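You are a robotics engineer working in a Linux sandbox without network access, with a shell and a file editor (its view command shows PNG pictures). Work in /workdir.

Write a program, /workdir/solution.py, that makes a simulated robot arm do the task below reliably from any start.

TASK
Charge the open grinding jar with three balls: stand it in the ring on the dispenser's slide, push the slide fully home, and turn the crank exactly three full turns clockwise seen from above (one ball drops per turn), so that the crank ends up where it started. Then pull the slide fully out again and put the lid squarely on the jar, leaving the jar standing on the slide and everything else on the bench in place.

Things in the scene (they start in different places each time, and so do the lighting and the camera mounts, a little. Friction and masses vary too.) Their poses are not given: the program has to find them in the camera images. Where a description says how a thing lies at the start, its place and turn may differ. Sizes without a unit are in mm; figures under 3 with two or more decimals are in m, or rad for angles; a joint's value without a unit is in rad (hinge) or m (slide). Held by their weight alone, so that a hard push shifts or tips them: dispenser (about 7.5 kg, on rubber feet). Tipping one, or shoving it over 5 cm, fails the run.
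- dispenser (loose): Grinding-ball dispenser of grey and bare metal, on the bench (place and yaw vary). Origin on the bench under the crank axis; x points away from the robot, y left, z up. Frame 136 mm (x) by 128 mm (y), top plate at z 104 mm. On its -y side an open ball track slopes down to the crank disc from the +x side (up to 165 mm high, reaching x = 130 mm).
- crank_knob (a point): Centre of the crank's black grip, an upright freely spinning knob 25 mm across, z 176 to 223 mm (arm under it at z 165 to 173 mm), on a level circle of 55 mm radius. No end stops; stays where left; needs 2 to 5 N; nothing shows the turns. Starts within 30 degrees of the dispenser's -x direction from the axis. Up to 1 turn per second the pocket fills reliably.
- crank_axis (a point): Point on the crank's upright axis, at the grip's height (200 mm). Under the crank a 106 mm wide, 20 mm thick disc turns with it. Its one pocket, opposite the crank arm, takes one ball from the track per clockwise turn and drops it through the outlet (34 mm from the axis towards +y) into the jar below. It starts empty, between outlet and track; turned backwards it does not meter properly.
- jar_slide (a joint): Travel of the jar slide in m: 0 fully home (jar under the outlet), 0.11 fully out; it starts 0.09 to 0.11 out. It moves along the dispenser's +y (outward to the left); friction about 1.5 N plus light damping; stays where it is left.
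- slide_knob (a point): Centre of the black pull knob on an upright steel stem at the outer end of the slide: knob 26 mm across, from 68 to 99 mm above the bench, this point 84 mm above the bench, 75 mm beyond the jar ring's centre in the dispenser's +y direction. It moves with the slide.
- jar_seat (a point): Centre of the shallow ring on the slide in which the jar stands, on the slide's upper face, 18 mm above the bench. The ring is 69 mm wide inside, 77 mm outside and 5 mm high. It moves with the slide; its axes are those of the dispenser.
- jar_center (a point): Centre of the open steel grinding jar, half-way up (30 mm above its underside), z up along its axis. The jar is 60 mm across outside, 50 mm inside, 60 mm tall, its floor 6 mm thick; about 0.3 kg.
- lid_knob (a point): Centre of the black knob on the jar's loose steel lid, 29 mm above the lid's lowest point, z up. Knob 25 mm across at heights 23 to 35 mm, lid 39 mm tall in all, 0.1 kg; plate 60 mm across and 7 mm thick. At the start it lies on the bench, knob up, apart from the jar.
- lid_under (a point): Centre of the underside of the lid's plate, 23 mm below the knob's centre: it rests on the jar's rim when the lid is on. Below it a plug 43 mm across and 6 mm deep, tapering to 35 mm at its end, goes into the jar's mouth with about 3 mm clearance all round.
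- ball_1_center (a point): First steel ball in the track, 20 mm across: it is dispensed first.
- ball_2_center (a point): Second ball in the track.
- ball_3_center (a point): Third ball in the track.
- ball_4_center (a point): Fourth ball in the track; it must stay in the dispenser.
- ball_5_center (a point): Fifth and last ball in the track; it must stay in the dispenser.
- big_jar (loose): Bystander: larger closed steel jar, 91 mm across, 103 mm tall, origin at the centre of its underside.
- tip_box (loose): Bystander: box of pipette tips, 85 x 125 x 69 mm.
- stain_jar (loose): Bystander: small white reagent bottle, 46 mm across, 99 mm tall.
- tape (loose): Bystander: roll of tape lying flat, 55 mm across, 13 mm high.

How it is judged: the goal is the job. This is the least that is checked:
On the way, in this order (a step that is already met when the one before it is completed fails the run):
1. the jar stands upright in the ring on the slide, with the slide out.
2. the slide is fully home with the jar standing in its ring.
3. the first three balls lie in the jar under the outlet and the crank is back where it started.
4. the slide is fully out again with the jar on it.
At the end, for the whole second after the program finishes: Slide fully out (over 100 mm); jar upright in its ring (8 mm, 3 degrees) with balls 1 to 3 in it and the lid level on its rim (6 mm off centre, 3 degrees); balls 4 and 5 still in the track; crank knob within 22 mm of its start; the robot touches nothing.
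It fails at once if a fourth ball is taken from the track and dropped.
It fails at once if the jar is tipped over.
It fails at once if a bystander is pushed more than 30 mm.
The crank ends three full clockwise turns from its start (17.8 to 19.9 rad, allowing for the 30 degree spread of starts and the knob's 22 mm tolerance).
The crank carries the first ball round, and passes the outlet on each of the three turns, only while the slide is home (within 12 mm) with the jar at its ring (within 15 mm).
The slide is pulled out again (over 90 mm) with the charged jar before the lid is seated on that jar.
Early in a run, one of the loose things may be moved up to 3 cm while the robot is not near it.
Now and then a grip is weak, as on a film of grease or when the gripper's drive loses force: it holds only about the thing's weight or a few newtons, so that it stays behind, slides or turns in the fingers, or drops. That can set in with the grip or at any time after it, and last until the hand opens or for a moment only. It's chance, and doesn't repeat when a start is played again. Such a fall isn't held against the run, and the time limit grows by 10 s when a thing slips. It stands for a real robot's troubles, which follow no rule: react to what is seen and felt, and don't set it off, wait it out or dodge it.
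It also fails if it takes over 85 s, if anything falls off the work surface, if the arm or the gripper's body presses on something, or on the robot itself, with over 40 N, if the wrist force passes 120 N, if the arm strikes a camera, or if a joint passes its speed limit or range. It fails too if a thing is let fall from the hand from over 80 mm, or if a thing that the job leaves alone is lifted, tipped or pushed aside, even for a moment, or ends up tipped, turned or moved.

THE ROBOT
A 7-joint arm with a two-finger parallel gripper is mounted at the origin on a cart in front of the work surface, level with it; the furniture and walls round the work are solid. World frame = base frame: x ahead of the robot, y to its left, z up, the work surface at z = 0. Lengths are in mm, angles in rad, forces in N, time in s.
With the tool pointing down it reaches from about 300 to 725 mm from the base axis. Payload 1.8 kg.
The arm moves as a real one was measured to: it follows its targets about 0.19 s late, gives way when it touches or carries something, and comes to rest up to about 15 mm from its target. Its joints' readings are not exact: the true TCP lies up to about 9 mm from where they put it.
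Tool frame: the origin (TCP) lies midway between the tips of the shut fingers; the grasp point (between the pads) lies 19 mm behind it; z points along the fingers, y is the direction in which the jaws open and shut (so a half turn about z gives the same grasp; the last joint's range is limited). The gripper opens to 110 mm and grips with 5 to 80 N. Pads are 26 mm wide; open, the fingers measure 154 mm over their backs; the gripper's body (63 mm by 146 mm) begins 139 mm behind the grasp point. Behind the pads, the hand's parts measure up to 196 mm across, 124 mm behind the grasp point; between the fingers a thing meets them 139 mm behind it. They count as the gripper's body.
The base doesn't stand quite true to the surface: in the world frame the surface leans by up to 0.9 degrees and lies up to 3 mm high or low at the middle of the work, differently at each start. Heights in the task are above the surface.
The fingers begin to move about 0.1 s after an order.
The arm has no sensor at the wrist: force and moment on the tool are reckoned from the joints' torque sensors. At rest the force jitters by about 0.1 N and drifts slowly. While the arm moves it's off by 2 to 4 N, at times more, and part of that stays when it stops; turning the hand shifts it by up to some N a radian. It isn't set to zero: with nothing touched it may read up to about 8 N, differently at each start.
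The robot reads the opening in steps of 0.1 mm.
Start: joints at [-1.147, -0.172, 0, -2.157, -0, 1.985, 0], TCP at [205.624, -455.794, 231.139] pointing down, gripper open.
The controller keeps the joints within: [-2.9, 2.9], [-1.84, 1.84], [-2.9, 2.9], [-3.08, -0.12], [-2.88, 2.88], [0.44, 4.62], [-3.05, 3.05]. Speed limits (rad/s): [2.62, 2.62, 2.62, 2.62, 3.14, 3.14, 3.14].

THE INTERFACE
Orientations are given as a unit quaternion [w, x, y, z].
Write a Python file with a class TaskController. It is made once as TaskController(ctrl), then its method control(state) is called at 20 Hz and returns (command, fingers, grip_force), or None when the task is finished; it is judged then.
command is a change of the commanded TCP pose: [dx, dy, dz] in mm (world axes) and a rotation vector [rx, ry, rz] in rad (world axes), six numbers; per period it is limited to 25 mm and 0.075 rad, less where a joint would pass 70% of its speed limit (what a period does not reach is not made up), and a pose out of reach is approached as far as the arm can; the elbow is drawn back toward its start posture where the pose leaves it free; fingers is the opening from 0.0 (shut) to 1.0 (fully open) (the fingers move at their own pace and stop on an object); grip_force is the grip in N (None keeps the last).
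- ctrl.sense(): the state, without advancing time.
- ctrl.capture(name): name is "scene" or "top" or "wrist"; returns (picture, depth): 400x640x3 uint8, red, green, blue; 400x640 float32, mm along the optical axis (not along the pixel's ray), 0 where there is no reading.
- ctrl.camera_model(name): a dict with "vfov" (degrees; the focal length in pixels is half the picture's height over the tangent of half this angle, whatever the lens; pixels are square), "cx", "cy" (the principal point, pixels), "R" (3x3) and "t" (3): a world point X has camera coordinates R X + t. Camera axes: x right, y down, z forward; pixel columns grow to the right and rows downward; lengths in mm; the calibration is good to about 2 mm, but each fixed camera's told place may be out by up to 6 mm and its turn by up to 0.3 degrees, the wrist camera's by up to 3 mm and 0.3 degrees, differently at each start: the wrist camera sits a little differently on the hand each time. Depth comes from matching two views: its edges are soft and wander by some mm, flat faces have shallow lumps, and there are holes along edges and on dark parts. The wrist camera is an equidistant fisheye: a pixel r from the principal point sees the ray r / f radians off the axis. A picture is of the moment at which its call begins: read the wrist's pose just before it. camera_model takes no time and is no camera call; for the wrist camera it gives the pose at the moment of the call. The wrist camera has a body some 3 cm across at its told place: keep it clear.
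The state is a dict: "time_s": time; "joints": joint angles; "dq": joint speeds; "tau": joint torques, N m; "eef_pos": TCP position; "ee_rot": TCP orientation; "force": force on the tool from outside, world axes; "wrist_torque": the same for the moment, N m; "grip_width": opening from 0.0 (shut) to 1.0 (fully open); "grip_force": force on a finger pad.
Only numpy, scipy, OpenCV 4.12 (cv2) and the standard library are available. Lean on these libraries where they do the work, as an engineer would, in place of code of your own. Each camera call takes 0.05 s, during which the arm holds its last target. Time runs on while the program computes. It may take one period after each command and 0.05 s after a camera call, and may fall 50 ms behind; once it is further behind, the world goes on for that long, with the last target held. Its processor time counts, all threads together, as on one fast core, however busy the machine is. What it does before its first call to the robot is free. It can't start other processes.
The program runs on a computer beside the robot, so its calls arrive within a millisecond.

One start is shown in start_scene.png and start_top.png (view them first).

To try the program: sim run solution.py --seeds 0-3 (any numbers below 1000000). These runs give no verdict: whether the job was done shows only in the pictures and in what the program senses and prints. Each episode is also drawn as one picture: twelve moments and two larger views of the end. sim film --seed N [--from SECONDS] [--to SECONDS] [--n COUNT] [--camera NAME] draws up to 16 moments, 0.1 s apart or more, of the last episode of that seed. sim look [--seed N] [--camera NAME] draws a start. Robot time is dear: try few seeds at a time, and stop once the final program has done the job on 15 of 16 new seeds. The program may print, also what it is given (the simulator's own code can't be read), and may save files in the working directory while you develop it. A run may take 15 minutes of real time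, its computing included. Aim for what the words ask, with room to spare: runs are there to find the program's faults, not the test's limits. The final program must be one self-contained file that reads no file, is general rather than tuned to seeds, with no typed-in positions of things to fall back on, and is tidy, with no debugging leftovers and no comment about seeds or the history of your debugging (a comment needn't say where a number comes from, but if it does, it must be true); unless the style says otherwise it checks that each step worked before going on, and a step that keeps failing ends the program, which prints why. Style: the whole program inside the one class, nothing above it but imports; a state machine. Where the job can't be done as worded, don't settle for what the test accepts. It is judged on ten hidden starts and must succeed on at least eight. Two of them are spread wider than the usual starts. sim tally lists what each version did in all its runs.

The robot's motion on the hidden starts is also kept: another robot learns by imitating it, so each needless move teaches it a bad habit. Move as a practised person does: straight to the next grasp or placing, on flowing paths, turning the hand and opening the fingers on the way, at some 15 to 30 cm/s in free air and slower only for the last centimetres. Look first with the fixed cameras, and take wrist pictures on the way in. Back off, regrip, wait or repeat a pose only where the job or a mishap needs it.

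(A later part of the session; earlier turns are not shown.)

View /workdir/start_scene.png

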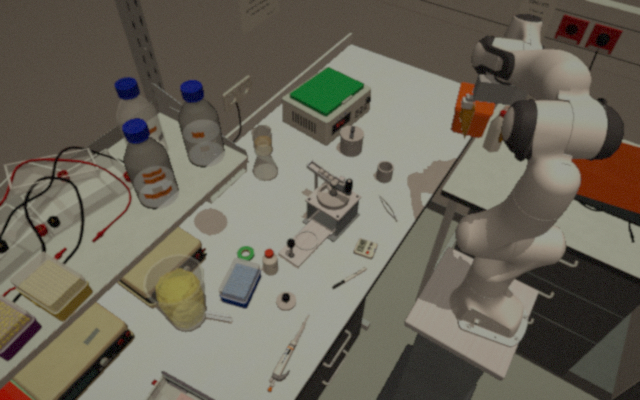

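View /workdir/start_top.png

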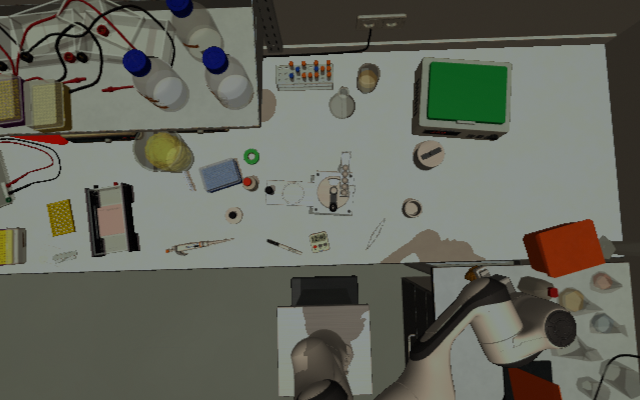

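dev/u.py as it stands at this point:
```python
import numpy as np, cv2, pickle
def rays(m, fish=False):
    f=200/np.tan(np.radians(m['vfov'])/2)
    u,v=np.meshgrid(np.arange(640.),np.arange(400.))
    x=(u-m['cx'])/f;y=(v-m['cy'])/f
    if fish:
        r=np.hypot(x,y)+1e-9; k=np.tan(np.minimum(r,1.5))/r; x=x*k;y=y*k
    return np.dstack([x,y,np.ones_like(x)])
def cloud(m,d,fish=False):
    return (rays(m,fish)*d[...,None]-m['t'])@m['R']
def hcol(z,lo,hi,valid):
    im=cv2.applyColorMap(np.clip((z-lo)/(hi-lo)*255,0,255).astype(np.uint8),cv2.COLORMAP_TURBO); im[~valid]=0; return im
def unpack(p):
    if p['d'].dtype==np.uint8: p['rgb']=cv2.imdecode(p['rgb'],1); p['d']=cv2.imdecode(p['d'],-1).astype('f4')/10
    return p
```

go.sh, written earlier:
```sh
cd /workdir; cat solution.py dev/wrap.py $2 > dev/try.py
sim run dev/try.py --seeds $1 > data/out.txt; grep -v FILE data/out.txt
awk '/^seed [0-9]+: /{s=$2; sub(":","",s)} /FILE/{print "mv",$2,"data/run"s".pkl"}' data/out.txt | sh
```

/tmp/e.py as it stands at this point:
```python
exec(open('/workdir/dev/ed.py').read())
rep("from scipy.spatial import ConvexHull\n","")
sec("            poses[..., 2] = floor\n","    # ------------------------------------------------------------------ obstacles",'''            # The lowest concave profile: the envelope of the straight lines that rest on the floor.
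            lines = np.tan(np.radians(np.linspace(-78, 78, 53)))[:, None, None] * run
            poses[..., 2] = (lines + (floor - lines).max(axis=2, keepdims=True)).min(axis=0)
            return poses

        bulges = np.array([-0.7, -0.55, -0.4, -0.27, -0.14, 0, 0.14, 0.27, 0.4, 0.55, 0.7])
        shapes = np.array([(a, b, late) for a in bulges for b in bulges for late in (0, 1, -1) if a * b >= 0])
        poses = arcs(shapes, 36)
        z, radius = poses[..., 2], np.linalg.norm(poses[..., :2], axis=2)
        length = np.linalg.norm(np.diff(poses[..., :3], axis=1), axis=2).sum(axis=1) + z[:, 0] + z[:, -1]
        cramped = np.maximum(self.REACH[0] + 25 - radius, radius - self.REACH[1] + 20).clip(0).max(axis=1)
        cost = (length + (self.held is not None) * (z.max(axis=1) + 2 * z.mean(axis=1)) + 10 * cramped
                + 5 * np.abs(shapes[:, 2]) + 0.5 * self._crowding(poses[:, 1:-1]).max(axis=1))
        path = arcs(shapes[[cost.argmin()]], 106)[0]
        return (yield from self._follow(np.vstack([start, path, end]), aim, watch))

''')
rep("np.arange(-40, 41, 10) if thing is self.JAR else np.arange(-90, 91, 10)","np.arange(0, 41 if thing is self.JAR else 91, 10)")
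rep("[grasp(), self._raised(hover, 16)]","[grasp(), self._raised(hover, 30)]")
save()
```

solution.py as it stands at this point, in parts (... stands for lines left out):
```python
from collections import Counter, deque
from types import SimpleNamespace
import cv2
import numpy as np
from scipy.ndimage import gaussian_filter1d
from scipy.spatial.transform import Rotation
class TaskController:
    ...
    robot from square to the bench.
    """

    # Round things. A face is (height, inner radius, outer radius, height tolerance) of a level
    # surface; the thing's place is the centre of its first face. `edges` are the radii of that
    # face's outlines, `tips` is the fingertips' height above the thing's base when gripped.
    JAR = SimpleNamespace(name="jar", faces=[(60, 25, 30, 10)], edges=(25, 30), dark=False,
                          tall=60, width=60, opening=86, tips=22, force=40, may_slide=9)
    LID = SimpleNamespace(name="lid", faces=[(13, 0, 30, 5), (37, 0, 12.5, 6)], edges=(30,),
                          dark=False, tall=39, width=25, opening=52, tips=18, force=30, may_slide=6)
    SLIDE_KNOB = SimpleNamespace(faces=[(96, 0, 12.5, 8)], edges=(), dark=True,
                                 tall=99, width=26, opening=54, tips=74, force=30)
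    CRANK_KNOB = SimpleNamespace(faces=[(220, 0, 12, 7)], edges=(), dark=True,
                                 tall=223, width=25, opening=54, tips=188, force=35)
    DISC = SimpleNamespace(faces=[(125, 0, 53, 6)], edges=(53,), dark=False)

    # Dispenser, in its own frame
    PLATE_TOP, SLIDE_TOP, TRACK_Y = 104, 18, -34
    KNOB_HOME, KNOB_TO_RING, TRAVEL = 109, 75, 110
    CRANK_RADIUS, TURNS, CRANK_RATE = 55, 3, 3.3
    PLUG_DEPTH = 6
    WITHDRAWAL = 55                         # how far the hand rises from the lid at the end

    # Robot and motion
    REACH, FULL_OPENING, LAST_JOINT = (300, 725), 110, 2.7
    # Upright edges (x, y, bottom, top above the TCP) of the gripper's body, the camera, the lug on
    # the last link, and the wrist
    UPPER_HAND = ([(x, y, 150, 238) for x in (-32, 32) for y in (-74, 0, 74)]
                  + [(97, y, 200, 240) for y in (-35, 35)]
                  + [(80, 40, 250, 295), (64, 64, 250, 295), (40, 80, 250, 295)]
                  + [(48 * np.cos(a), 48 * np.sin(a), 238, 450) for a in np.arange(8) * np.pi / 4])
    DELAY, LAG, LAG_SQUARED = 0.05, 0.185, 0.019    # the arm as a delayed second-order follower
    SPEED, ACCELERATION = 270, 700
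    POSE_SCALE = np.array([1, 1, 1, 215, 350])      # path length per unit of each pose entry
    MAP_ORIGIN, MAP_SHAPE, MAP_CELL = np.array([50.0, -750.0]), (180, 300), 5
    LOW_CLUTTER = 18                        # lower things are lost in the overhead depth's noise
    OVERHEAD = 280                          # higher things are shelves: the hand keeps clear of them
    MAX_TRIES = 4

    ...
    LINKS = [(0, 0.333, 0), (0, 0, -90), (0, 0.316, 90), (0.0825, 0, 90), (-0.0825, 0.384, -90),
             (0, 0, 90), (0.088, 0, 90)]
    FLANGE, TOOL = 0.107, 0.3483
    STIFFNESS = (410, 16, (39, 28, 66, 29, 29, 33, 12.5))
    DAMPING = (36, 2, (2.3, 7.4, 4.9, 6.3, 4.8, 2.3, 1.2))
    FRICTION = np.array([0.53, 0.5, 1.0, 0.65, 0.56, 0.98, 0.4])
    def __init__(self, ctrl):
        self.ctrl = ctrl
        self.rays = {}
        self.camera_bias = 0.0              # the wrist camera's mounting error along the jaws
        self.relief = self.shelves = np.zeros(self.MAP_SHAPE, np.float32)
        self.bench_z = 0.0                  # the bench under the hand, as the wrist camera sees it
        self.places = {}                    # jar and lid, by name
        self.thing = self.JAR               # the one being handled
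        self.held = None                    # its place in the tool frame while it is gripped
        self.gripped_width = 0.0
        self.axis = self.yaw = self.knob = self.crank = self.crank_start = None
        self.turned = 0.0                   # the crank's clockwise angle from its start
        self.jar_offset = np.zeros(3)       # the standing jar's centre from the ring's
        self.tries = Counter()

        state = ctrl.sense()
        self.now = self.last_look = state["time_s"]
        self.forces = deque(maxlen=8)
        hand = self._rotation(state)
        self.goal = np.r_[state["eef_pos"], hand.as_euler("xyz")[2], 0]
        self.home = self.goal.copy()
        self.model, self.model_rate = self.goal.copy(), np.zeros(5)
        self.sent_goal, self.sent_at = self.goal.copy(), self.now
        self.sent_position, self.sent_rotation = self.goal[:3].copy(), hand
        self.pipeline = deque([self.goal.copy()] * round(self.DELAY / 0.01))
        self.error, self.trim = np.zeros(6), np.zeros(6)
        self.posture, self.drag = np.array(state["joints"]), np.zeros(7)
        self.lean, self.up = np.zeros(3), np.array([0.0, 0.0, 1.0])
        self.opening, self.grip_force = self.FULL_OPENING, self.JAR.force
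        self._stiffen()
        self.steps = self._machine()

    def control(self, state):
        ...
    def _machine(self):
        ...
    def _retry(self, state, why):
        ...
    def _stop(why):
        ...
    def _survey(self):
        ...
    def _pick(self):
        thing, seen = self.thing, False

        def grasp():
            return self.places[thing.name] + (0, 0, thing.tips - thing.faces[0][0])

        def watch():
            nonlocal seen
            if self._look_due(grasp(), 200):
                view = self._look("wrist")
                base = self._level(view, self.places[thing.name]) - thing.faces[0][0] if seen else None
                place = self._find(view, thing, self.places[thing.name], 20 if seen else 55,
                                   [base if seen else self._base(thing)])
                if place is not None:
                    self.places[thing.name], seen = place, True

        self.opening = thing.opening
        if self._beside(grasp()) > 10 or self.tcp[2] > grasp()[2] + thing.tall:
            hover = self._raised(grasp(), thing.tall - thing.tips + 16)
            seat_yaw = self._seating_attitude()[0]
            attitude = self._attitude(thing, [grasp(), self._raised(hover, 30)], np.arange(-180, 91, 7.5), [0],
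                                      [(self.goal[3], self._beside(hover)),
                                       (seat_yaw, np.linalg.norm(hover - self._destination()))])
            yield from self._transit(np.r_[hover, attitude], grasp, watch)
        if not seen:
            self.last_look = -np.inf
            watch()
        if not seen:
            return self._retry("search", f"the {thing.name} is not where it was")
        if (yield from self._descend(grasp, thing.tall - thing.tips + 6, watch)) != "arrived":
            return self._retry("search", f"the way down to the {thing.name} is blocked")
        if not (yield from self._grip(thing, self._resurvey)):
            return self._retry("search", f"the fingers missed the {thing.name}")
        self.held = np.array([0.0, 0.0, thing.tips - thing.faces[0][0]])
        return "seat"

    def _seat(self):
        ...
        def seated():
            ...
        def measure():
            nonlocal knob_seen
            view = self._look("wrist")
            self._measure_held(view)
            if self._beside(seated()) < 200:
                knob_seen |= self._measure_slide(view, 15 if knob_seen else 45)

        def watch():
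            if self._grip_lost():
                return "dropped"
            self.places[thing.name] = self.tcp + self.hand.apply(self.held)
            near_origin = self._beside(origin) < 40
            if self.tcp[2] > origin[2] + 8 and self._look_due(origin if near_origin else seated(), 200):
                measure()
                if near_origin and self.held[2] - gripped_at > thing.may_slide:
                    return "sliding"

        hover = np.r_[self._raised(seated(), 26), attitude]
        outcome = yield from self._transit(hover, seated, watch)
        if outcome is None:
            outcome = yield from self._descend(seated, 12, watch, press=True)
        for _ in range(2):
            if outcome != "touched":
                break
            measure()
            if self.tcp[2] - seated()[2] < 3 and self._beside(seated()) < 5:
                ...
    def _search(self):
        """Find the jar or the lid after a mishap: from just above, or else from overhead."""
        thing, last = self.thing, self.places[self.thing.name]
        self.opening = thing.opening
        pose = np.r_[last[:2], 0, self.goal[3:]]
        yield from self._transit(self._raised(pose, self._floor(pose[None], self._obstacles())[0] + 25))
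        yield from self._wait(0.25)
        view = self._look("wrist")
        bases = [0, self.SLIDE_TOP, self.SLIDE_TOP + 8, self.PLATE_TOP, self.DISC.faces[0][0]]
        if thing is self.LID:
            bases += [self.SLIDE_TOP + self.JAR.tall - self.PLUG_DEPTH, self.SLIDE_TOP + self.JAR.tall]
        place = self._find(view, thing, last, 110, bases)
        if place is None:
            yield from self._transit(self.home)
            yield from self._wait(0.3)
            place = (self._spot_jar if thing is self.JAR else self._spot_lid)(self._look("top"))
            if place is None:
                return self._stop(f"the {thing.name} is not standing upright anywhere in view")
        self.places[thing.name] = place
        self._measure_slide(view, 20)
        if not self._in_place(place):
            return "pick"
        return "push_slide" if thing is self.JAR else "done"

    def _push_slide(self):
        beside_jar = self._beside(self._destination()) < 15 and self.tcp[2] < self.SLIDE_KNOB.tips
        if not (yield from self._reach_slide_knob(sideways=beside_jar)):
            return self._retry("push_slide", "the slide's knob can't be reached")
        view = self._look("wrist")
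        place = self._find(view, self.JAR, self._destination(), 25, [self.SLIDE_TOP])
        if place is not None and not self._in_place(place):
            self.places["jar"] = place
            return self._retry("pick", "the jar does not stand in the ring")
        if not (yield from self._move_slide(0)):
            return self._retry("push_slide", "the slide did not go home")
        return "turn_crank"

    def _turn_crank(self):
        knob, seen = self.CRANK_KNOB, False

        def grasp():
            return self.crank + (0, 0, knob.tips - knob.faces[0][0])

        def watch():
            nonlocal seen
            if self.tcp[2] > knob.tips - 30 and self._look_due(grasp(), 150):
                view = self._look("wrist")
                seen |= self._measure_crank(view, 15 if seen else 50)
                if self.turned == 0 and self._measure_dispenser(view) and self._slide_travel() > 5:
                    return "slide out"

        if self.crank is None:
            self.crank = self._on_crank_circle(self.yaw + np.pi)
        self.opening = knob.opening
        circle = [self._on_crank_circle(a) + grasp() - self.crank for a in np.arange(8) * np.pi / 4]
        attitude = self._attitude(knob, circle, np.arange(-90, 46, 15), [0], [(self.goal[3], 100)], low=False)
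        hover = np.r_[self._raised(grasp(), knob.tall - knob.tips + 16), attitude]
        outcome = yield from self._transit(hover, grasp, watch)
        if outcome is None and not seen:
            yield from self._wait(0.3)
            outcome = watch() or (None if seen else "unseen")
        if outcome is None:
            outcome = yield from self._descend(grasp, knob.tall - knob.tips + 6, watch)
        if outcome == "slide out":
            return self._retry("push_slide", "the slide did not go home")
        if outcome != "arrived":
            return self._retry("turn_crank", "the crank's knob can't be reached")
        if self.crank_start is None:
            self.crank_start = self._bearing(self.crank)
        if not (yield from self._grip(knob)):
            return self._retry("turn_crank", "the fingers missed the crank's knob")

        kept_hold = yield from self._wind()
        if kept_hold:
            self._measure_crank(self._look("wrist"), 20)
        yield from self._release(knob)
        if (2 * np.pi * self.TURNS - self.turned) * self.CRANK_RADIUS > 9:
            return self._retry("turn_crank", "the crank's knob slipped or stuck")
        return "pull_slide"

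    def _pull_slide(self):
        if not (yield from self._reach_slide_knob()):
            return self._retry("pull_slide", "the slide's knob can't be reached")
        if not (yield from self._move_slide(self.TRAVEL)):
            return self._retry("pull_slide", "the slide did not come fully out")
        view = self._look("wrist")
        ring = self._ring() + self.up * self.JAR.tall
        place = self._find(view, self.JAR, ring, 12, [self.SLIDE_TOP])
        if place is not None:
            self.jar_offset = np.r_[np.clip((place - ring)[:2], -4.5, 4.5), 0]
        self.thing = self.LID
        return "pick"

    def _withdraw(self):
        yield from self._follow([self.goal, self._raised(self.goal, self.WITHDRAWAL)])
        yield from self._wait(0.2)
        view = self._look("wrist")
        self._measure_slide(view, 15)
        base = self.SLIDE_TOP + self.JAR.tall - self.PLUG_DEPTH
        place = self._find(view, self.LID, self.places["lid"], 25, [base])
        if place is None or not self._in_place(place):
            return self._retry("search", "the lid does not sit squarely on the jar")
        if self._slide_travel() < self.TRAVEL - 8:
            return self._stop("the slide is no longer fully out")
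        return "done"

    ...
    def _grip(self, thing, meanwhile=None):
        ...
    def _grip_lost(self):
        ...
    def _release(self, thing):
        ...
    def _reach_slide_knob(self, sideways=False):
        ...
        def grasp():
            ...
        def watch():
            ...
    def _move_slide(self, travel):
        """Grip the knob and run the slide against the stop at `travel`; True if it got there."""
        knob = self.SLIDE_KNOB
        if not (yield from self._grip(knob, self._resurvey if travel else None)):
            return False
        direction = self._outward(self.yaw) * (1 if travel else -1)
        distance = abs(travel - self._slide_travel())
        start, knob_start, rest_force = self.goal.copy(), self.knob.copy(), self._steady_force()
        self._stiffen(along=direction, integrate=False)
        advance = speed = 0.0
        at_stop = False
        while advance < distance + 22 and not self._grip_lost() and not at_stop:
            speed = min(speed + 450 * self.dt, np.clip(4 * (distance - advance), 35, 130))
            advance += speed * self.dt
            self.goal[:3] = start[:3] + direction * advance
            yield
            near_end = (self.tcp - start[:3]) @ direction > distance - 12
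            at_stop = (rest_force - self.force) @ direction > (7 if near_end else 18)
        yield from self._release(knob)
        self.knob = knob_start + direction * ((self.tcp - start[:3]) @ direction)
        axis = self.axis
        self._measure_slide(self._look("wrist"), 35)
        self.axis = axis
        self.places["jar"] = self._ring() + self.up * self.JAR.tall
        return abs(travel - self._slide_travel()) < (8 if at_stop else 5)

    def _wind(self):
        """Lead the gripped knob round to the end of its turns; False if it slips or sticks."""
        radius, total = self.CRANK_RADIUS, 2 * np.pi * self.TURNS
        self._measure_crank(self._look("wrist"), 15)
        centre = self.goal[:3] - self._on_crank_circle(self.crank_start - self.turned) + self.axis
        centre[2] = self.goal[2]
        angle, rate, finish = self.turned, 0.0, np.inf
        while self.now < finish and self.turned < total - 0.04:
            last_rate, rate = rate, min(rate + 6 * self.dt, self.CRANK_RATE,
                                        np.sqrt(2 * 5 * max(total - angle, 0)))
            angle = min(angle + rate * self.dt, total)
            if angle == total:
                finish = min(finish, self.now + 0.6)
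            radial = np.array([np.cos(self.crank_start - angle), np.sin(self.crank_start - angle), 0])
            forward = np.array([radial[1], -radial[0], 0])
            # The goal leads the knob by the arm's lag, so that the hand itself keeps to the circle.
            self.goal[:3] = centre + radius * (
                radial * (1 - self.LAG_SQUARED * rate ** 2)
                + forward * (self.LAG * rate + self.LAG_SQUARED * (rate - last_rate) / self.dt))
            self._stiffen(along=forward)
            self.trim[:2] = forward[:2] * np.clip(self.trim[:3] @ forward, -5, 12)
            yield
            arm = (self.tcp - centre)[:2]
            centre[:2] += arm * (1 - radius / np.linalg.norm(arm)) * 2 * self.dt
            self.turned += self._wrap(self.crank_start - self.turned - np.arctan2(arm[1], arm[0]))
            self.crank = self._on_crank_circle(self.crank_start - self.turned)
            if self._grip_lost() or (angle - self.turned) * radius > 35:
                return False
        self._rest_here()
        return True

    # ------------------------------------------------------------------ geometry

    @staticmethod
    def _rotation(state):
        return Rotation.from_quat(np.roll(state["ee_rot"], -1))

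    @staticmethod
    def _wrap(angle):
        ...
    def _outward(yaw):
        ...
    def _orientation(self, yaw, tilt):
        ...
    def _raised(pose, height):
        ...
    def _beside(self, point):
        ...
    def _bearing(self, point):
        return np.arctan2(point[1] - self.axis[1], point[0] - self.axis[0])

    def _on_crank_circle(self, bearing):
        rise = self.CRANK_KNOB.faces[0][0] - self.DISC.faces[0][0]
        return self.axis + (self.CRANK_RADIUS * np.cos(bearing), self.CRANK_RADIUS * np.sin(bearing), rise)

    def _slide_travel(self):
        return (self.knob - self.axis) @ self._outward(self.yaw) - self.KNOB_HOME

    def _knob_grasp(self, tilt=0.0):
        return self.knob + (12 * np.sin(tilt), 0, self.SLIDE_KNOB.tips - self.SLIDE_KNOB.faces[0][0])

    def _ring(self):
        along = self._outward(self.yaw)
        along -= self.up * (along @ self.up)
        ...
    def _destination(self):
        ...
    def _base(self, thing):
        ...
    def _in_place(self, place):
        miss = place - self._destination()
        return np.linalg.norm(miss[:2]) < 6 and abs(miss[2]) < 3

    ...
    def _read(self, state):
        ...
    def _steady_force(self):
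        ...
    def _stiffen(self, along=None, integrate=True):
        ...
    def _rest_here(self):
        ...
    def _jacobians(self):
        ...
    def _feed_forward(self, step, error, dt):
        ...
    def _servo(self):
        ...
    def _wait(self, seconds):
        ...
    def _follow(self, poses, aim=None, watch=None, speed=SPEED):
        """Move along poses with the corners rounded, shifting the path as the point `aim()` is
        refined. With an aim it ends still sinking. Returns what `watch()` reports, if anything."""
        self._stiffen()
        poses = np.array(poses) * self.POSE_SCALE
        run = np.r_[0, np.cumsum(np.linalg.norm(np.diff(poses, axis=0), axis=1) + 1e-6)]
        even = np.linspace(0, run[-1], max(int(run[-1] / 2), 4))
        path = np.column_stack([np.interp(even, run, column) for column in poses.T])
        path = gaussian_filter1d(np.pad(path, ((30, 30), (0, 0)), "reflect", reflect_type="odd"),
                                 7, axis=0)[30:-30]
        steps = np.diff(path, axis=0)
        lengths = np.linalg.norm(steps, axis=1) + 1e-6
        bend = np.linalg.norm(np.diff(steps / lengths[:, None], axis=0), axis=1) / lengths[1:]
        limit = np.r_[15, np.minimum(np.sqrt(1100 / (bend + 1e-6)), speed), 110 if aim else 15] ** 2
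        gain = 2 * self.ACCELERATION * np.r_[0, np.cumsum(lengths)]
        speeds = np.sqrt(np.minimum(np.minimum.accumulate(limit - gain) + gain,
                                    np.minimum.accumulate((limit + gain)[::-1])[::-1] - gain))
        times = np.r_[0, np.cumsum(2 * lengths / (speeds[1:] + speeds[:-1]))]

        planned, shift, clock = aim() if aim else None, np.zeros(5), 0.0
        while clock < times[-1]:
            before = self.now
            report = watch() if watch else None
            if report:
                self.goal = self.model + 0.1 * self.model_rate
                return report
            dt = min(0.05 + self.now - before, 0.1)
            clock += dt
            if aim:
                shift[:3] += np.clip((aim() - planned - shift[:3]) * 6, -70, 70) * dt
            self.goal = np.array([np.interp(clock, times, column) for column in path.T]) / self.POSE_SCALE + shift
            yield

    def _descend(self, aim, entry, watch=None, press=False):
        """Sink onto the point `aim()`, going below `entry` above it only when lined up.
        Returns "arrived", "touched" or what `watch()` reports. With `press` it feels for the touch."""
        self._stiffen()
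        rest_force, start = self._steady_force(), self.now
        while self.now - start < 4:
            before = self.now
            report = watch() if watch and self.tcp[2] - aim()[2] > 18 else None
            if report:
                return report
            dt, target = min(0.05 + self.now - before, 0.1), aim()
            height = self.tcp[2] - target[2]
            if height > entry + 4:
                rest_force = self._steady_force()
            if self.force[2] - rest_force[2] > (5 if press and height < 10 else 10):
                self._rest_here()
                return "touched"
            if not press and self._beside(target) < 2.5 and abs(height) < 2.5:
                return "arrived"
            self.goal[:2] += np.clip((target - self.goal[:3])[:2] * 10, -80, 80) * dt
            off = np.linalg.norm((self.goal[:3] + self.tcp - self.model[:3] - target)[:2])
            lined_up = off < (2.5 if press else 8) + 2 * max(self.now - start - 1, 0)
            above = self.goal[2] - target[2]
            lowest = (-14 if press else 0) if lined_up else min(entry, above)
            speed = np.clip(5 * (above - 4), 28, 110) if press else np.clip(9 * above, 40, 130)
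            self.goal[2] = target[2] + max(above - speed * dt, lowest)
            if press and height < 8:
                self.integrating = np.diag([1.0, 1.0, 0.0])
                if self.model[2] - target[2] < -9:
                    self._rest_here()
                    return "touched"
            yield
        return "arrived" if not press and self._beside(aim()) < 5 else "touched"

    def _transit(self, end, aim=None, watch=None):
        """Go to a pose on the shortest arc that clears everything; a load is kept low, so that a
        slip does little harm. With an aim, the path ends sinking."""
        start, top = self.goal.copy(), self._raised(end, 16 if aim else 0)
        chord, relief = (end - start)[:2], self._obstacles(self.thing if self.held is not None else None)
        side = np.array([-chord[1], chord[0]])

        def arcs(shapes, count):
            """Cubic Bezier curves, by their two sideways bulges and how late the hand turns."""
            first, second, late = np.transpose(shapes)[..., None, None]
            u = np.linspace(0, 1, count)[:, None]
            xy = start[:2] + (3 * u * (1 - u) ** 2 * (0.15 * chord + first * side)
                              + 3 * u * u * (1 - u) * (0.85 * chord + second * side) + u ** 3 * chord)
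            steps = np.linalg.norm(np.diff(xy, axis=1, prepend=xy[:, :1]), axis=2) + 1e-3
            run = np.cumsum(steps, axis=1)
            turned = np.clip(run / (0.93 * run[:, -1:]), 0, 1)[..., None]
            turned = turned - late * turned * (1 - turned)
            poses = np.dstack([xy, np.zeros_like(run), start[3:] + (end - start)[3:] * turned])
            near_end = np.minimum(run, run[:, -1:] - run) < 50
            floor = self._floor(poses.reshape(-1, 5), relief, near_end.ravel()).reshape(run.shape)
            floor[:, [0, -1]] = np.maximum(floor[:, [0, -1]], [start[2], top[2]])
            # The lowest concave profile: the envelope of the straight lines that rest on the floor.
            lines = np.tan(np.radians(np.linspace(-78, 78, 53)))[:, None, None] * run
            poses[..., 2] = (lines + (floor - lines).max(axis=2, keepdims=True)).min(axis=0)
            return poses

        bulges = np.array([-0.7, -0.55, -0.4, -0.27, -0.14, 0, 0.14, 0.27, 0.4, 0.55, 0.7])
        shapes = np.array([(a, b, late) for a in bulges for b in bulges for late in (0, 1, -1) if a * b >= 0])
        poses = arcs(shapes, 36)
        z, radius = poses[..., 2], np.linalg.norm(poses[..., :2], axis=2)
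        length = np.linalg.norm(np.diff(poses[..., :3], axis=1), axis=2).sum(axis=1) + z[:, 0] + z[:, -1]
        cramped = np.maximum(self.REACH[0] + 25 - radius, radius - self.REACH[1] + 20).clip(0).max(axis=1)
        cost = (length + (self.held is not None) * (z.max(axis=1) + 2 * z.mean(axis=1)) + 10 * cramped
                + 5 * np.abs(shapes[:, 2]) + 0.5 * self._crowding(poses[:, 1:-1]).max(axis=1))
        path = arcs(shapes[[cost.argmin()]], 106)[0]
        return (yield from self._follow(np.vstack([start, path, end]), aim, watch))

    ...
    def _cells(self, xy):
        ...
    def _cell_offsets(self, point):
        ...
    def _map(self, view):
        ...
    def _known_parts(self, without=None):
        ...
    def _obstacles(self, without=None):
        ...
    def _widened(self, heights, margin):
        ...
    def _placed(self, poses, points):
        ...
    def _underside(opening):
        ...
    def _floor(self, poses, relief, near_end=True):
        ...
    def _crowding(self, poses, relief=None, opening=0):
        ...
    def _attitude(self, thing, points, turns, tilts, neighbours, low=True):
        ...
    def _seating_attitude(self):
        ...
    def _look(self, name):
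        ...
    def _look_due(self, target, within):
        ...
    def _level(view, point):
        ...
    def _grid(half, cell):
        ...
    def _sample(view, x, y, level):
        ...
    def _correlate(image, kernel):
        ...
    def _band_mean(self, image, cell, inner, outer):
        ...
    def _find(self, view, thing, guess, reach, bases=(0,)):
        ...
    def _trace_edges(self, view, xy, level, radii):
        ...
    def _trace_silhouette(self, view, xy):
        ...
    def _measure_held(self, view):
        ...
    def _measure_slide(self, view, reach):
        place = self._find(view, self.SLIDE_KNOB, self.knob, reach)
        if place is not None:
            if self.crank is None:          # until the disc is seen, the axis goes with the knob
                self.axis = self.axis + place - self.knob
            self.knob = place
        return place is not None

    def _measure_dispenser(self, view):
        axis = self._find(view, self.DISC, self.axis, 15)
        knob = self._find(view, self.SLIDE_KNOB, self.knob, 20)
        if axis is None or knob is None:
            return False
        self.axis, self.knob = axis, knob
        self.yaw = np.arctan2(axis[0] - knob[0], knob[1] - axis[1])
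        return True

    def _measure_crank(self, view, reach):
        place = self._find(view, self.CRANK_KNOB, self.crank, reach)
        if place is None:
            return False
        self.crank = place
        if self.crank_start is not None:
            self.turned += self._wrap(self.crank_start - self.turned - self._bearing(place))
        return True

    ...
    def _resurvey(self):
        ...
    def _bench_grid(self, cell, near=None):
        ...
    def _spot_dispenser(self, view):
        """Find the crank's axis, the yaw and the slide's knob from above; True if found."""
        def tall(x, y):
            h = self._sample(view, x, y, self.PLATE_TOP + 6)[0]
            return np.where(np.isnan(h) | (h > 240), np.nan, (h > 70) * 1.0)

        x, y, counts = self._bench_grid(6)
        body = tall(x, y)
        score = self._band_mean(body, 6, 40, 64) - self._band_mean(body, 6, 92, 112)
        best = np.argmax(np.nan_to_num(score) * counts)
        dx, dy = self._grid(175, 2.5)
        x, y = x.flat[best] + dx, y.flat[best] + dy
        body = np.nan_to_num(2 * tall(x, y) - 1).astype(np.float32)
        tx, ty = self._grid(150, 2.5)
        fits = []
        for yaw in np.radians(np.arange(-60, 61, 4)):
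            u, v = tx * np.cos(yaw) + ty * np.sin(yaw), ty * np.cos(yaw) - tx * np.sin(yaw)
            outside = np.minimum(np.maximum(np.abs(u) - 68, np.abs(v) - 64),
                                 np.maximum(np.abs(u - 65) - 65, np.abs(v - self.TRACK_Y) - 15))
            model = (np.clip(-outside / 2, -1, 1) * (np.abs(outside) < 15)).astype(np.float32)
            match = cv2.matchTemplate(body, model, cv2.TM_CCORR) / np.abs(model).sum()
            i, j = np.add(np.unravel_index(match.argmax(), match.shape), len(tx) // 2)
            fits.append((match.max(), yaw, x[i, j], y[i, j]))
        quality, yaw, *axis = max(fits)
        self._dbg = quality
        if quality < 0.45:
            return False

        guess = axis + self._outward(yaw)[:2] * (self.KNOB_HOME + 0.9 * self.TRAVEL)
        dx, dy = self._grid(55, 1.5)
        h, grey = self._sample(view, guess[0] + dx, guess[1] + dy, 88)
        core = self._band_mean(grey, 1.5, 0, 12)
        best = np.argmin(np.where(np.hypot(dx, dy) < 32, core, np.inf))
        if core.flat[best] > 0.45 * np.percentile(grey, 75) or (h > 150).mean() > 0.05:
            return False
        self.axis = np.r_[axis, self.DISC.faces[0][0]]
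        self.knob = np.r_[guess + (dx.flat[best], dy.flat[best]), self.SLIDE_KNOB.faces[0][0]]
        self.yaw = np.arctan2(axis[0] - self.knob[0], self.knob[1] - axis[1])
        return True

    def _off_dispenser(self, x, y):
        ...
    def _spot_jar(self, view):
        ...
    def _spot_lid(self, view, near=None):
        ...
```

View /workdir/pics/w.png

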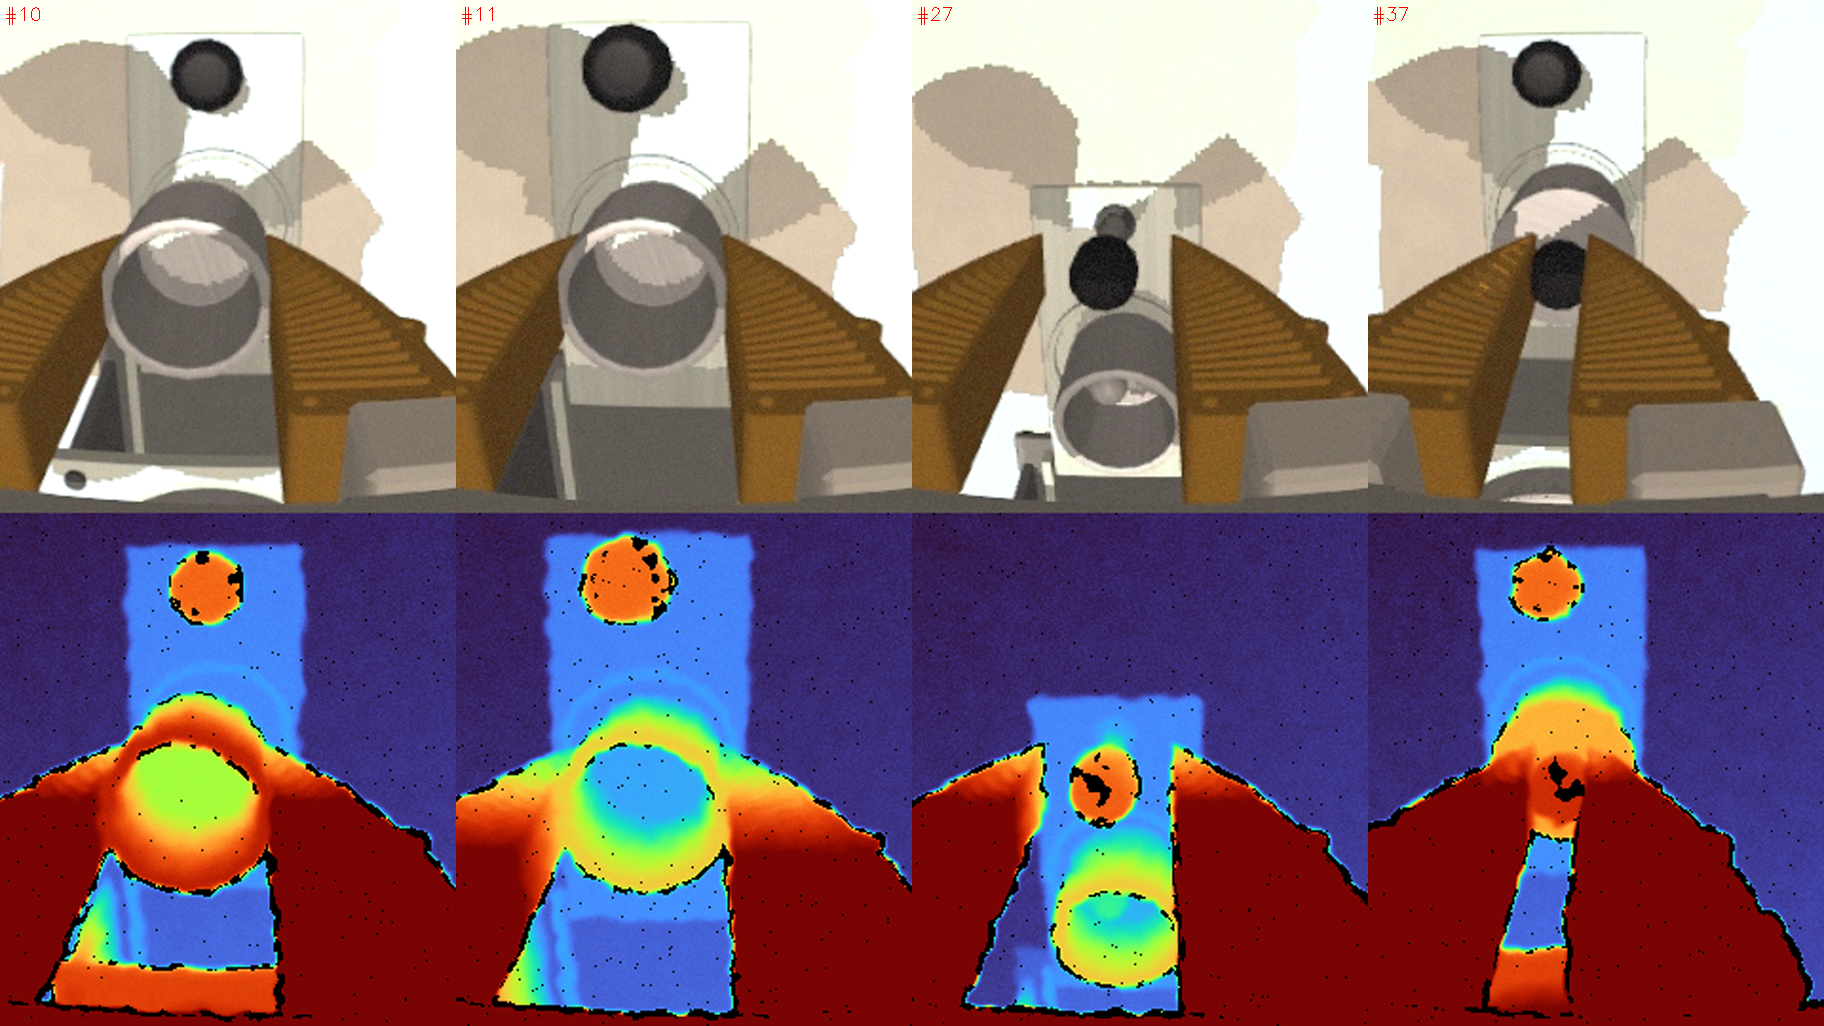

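```bash
cd /workdir; cat > /tmp/e.py <<'E'
exec(open('/workdir/dev/ed.py').read())
# travel as state
rep("self._slide_travel()","self.travel")
sec("    def _slide_travel(self):","    def _knob_grasp","")
rep("        self.axis = self.yaw = self.knob = self.crank = self.crank_start = None\n","        self.axis = self.yaw = self.knob = self.travel = None       # dispenser and slide\n        self.crank = self.crank_start = self.balls_left = None\n")
rep("        self.yaw = np.arctan2(axis[0] - self.knob[0], self.knob[1] - axis[1])\n","        self.yaw = np.arctan2(axis[0] - self.knob[0], self.knob[1] - axis[1])\n        self.travel = np.linalg.norm(self.knob[:2] - axis) - self.KNOB_HOME\n")
sec("        yield from self._release(knob)\n        self.knob = knob_start","    def _wind(self):",'''        moved = self.tcp - start[:3]
        yield from self._release(knob)
        if at_stop and np.linalg.norm(moved) > 80:      # the slide has shown its true direction
            self.yaw += self._wrap(np.arctan2(moved[1], moved[0]) - np.arctan2(direction[1], direction[0]))
        self.knob = knob_start + direction * (moved @ direction)
        view = self._look("wrist")
        seen = self._find(view, knob, self.knob, 45)
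        self.knob = self.knob if seen is None else seen
        self.travel += (self.knob - knob_start) @ self._outward(self.yaw)
        self.places["jar"] = self._ring() + self.up * self.JAR.tall
        self._measure_jar_offset(view)
        if at_stop and abs(travel - self.travel) < 8:
            self.travel = travel
        return abs(travel - self.travel) < 4

''')
sec('        view = self._look("wrist")\n        ring = self._ring()',"        self.thing = self.LID","")
sec("    def _measure_dispenser(","    def _measure_crank(",'''    def _measure_jar_offset(self, view):
        centred = self._ring() + self.up * self.JAR.tall
        place = self._find(view, self.JAR, centred, 12, [self.SLIDE_TOP])
        if place is not None:
            self.jar_offset = np.r_[np.clip((place - centred)[:2], -4.5, 4.5), 0]

    def _measure_axis(self, view):
        """Refine the crank's axis; returns the slide's travel if its knob shows as well, else 0."""
        axis = self._find(view, self.DISC, self.axis, 20)
        if axis is None:
            return 0
        self.axis, knob = axis, self._find(view, self.SLIDE_KNOB, self.knob, 20)
        return 0 if knob is None else (knob - axis) @ self._outward(self.yaw) - self.KNOB_HOME

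    def _count_balls(self, view):
        """How many balls wait in the track, or None if the places that tell are hidden."""
        dx, dy = self._grid(4, 1)
        out, count = self._outward(self.yaw), 1     # the crank's arm hides the first place
        self._dbg = []
        for slot in range(1, 5):
            centre = self.axis + out * self.TRACK_Y + np.array([out[1], -out[0], 0]) * 19.7 * slot
            top = 146 + 3.5 * slot
            h = self._sample(view, centre[0] + dx, centre[1] + dy, top)[0]
            rise = np.median(h[np.isfinite(h)]) - top if np.isfinite(h).mean() > 0.5 else np.inf
            self._dbg.append(round(float(rise), 1))
            if rise > 8:
                return None
            if rise < -8:
                break
            count += 1
        print("balls", self._dbg)
        return count

''')
sec("    def _turn_crank(self):","    def _pull_slide(self):",'''    def _turn_crank(self):
        knob, seen = self.CRANK_KNOB, False

        def grasp():
            return self._raised(self.crank, knob.tips - knob.faces[0][0])

        def watch():
            nonlocal seen
            if self.tcp[2] > knob.tips and self._look_due(grasp(), 150):
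                view = self._look("wrist")
                if self.crank_start is None:
                    travel = self._measure_axis(view)
                    if travel > 5:
                        self.travel = travel
                        return "slide out"
                seen |= self._measure_crank(view, 15 if seen else 70)
                if seen and self._still_to_turn() < 9:
                    return "turned"

        if self.crank is None:
            self.crank = self._on_crank_circle(self.yaw + np.pi)
        self.opening = knob.opening
        circle = [self._on_crank_circle(a) + grasp() - self.crank for a in np.arange(8) * np.pi / 4]
        attitude = self._attitude(knob, circle, np.arange(-90, 46, 15), [0], [(self.goal[3], 100)], low=False)
        hover = np.r_[self._raised(grasp(), knob.tall - knob.tips + 12), attitude]
        outcome = yield from self._transit(hover, grasp, watch)
        if outcome is None and not seen:
            yield from self._wait(0.3)
            outcome = watch() or (None if seen else "unseen")
        if outcome is None:
            outcome = yield from self._descend(grasp, knob.tall - knob.tips + 6, watch)
        if outcome == "slide out":
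            return self._retry("push_slide", "the slide did not go home")
        if outcome == "arrived":
            if self.crank_start is None:
                self.crank_start = self._bearing(self.crank)
            if not (yield from self._grip(knob)):
                return self._retry("turn_crank", "the fingers missed the crank's knob")
            kept_hold = yield from self._wind()
            yield from self._release(knob)
            seen = self._measure_crank(self._look("wrist"), 20 if kept_hold else 70)
            if self._still_to_turn() > 9 or not (seen or kept_hold):
                return self._retry("turn_crank", "the crank's knob slipped or stuck")
        elif outcome != "turned":
            return self._retry("turn_crank", "the crank's knob can't be reached")
        if self.balls_left is not None and self.balls_left > self.BALLS - self.TURNS:
            return self._stop(f"{self.balls_left} balls are still in the track after {self.TURNS} turns")
        return "pull_slide"

''')
rep("    CRANK_RADIUS, TURNS, CRANK_RATE = 55, 3, 3.3","    CRANK_RADIUS, CRANK_RATE, TURNS, BALLS = 55, 3.3, 3, 5")
rep("    def _knob_grasp","    def _still_to_turn(self):\n        return (2 * np.pi * self.TURNS - self.turned) * self.CRANK_RADIUS\n\n    def _knob_grasp")
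sec("    def _wind(self):","    # ------------------------------------------------------------------ geometry",'''    def _wind(self):
        """Lead the gripped knob round to the end of its turns; False if it slips or sticks."""
        radius, total = self.CRANK_RADIUS, 2 * np.pi * self.TURNS
        bearing = self.crank_start - self.turned
        centre = self.goal[:3] - radius * np.array([np.cos(bearing), np.sin(bearing), 0])
        angle, rate, push, finish, counted = self.turned, 0.0, 0.0, np.inf, False
        while self.now < finish and self._still_to_turn() > 1.5:
            dt, bearing = self.dt, self.crank_start - self.turned
            if not counted and self._still_to_turn() < np.pi * radius and \\
                    abs(self._wrap(bearing - self.yaw + np.pi / 2)) < 0.25:
                self.balls_left, counted, dt = self._count_balls(self._look("wrist")), True, 2 * dt
            left = max(total - angle, 0)
            rate = min(rate + (2.5 + 2 * rate) * dt, self.CRANK_RATE, np.sqrt(9 * left), 4 * left + 0.2)
            angle = min(angle + rate * dt, total)
            if angle == total:
                finish = min(finish, self.now + 0.6)
            radial = np.array([np.cos(self.crank_start - angle), np.sin(self.crank_start - angle), 0])
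            forward = np.array([radial[1], -radial[0], 0])
            # The goal leads by the arm's lag, so that the hand itself keeps to the circle.
            self.goal[:3] = centre + radius * (radial * (1 - self.LAG_SQUARED * rate ** 2) + forward * self.LAG * rate)
            self._stiffen(along=forward, integrate=False)
            push = np.clip(push + 2 * dt * self.error[:3] @ forward, 0, 10)
            self.trim[:2] = forward[:2] * push
            yield
            arm = (self.tcp - centre)[:2]
            centre[:2] += arm * (1 - radius / np.linalg.norm(arm)) * 2 * dt
            self.turned += self._wrap(self.crank_start - self.turned - np.arctan2(arm[1], arm[0]))
            self.crank = self._on_crank_circle(self.crank_start - self.turned)
            if self._grip_lost() or (angle - self.turned) * radius > 35:
                break
        self.trim[:2] = 0
        return not self._grip_lost() and self._still_to_turn() < 35

''')
# arrival
rep("        poses = np.array(poses) * self.POSE_SCALE\n","        poses = np.array([*poses, self._raised(poses[-1], -60)] if aim else poses) * self.POSE_SCALE\n")
rep("7, axis=0)[30:-30]","7, axis=0)[30:-60 if aim else -30]")
rep('''        limit = np.r_[15, np.minimum(np.sqrt(1100 / (bend + 1e-6)), speed), 110 if aim else 15] ** 2
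        gain = 2 * self.ACCELERATION * np.r_[0, np.cumsum(lengths)]
''','''        run = np.r_[0, np.cumsum(lengths)]
        limit = np.r_[15, np.minimum(np.sqrt(900 / (bend + 1e-6)), speed), speed if aim else 15]
        limit = np.minimum(limit, self.SINKING + 2 * (run[-1] - run)) ** 2
        gain = 2 * self.ACCELERATION * run
''')
rep("SPEED, ACCELERATION = 270, 700","SPEED, SINKING, ACCELERATION = 265, 95, 650")
rep("self._raised(end, 16 if aim else 0)","self._raised(end, 20 if aim else 0)")
rep("np.clip(5 * (above - 4), 28, 110) if press else np.clip(9 * above, 40, 130)","np.clip((4.5 if press else 7) * above, 35, self.SINKING)")
rep("off < (2.5 if press else 8)","off < (3 if press else 8)")
rep("thing.tall - thing.tips + 16)","thing.tall - thing.tips + 12)")
# carry
rep('''            if self.tcp[2] > origin[2] + 8 and self._look_due(origin if near_origin else seated(), 200):
''','''            due = self._look_due(origin, 40) or self._look_due(seated(), 170) or self.now - self.last_look > 0.6
            if due and self.tcp[2] > origin[2] + 10:
''')
rep("may_slide=9","may_slide=7");rep("may_slide=6","may_slide=5")
rep("self.tcp[2] - seated()[2] < 3 and","self.tcp[2] - seated()[2] < thing.may_stand and")
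rep("force=40, may_slide=7","force=40, may_slide=7, may_stand=2.2");rep("force=30, may_slide=5","force=30, may_slide=5, may_stand=4")
rep('''        if not self._in_place(place):
            return "pick"
        return "push_slide" if thing is self.JAR else "done"
''','''        return "done" if thing is self.LID and self._in_place(place) else "pick"
''')
rep("abs(miss[2]) < 3\n","-4 < miss[2] < 2.2\n")
rep('''        view = self._look("wrist")
        self._measure_slide(view, 15)
        base =''','''        view, knob = self._look("wrist"), self.knob
        self._measure_slide(view, 25)
        base =''')
rep("if self.travel < self.TRAVEL - 8:","if (knob - self.knob) @ self._outward(self.yaw) > 10:")
save()
E
python3 /tmp/e.py; cat > dev/diag.py <<'E'
from u import *; import sys
from types import SimpleNamespace
sys.path.insert(0,'/workdir'); from solution import TaskController as T
np.set_printoptions(suppress=True,precision=1,linewidth=200)
for sd in sys.argv[1:]:
    d=pickle.load(open(f'/workdir/data/run{sd}.pkl','rb'));print('seed',sd)
    F=d['finds'];t1=[e[1] for e in d['ev'] if e[2]=='seat'][0]
    t0=pickle.load(open(f'/workdir/data/top{sd}.pkl','rb')) if 0 else None
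    for k,p in enumerate(d['pics']):
        fs={f['nm']:f for f in F if f['pic']==k and f['r'] is not None}
        if not(p['state'].startswith('seat') and 'JAR' in fs and 'SLIDE_KNOB' in fs):continue
        unpack(p);c=T(SimpleNamespace(sense=lambda:p['st'],camera_model=lambda n:p['m'],capture=lambda n:(p['rgb'],p['d'])));c.camera_bias=p['bias']
        v=c._look('wrist');c.knob=fs['SLIDE_KNOB']['r'];c.yaw=d['yaw'];ring=c._ring()+c.up*5;rim=fs['JAR']['r']
        if np.linalg.norm((rim-ring)[:2])>60:continue
        bot=rim+v.hand[:,2]*60
        a=c._trace_edges(v,ring[:2],23,(34.5,38.5));b=c._trace_edges(v,bot[:2],c._level(v,bot),(30,))
        Rm=np.array([c._outward(c.yaw-np.pi/2)[:2],c._outward(c.yaw)[:2]])
        print(k,'h %.0f'%(bot[2]-ring[2]+5),'ring traced-prior',Rm@(a-ring[:2]),'foot traced-pred',Rm@(b-bot[:2]),'foot-ring',Rm@(b-a),'pred',Rm@(bot-ring)[:2])
E
bash dev/go.sh 88,1,23,28; python3 dev/diag.py 8 88 1 23 28
```

```text
seed 88: ran (36.27 s, 0.72 s of it while the program computed)
  peaks (forces smoothed over 0.04 s; joint_speed as a share of its limit): {'wrist_N': 32.54, 'joint_speed': 0.35}
  printed:
    balls [1.2, -17.9]
    Done: the jar is charged and closed.
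seed 1: ran (31.97 s, 0.78 s of it while the program computed)
  peaks (forces smoothed over 0.04 s; joint_speed as a share of its limit): {'wrist_N': 9.88, 'joint_speed': 0.37}
  printed:
    balls [0.2, -19.7]
    Done: the jar is charged and closed.
seed 23: ran (35.83 s, 0.72 s of it while the program computed)
  peaks (forces smoothed over 0.04 s; joint_speed as a share of its limit): {'wrist_N': 8.47, 'joint_speed': 0.37}
  printed:
    balls [0.7, -18.0]
    Done: the jar is charged and closed.
seed 28: ran (35.78 s, 0.73 s of it while the program computed)
  peaks (forces smoothed over 0.04 s; joint_speed as a share of its limit): {'wrist_N': 8.18, 'joint_speed': 0.41}
  printed:
    balls [-2.2, -18.3]
    Done: the jar is charged and closed.
seed 1 drawn, picture: /workdir/pics/film_47_1.png
seed 23 drawn, picture: /workdir/pics/film_47_23.png
seed 28 drawn, picture: /workdir/pics/film_47_28.png
seed 88 drawn, picture: /workdir/pics/film_47_88.png
4 run
seed 8
10 h 36 ring traced-prior [3.8 1.9] foot traced-pred [-0.6 -0.9] foot-ring [-10.7  -0.5] pred [-6.2  2.3]
11 h -0 ring traced-prior [0. 0.] foot traced-pred [-0.6 -0.9] foot-ring [ 2.  -2.6] pred [ 2.6 -1.7]
seed 88
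14 h 44 ring traced-prior [0.3 1.5] foot traced-pred [ 0.1 -1. ] foot-ring [-15.6  -3.5] pred [-15.4  -1. ]
15 h 19 ring traced-prior [-0.6  0.9] foot traced-pred [ 0.1 -1. ] foot-ring [-6.4 -3.5] pred [-7.1 -1.5]
16 h -0 ring traced-prior [0. 0.] foot traced-pred [ 0.1 -1. ] foot-ring [ 2.  -1.8] pred [ 1.8 -0.9]
seed 1
13 h 41 ring traced-prior [-2.3  1.1] foot traced-pred [-0.8 -1.3] foot-ring [-13.1  -6. ] pred [-14.6  -3.6]
14 h -1 ring traced-prior [0. 0.] foot traced-pred [-0.2 -1. ] foot-ring [ 1.1 -2.6] pred [ 1.3 -1.6]
seed 23
10 h 50 ring traced-prior [-1.8 -3.1] foot traced-pred [-1.4 -1.6] foot-ring [-41.9  17.1] pred [-42.3  15.6]
11 h 32 ring traced-prior [0. 0.] foot traced-pred [-0.4 -1. ] foot-ring [-2.2 -1.9] pred [-1.8 -0.9]
12 h 0 ring traced-prior [ 3.1 -1.8] foot traced-pred [3.4 2.2] foot-ring [3.  2.9] pred [ 2.7 -1.1]
seed 28
11 h 95 ring traced-prior [-2.5  2. ] foot traced-pred [-1. -1.] foot-ring [-40.5  22. ] pred [-42.  25.]
12 h 44 ring traced-prior [1.5 1.5] foot traced-pred [-1.  -0.5] foot-ring [-6.2 -1. ] pred [-3.7  1. ]
13 h -0 ring traced-prior [0. 0.] foot traced-pred [-1.  -0.5] foot-ring [ 2.1 -2.1] pred [ 3.1 -1.6]
```

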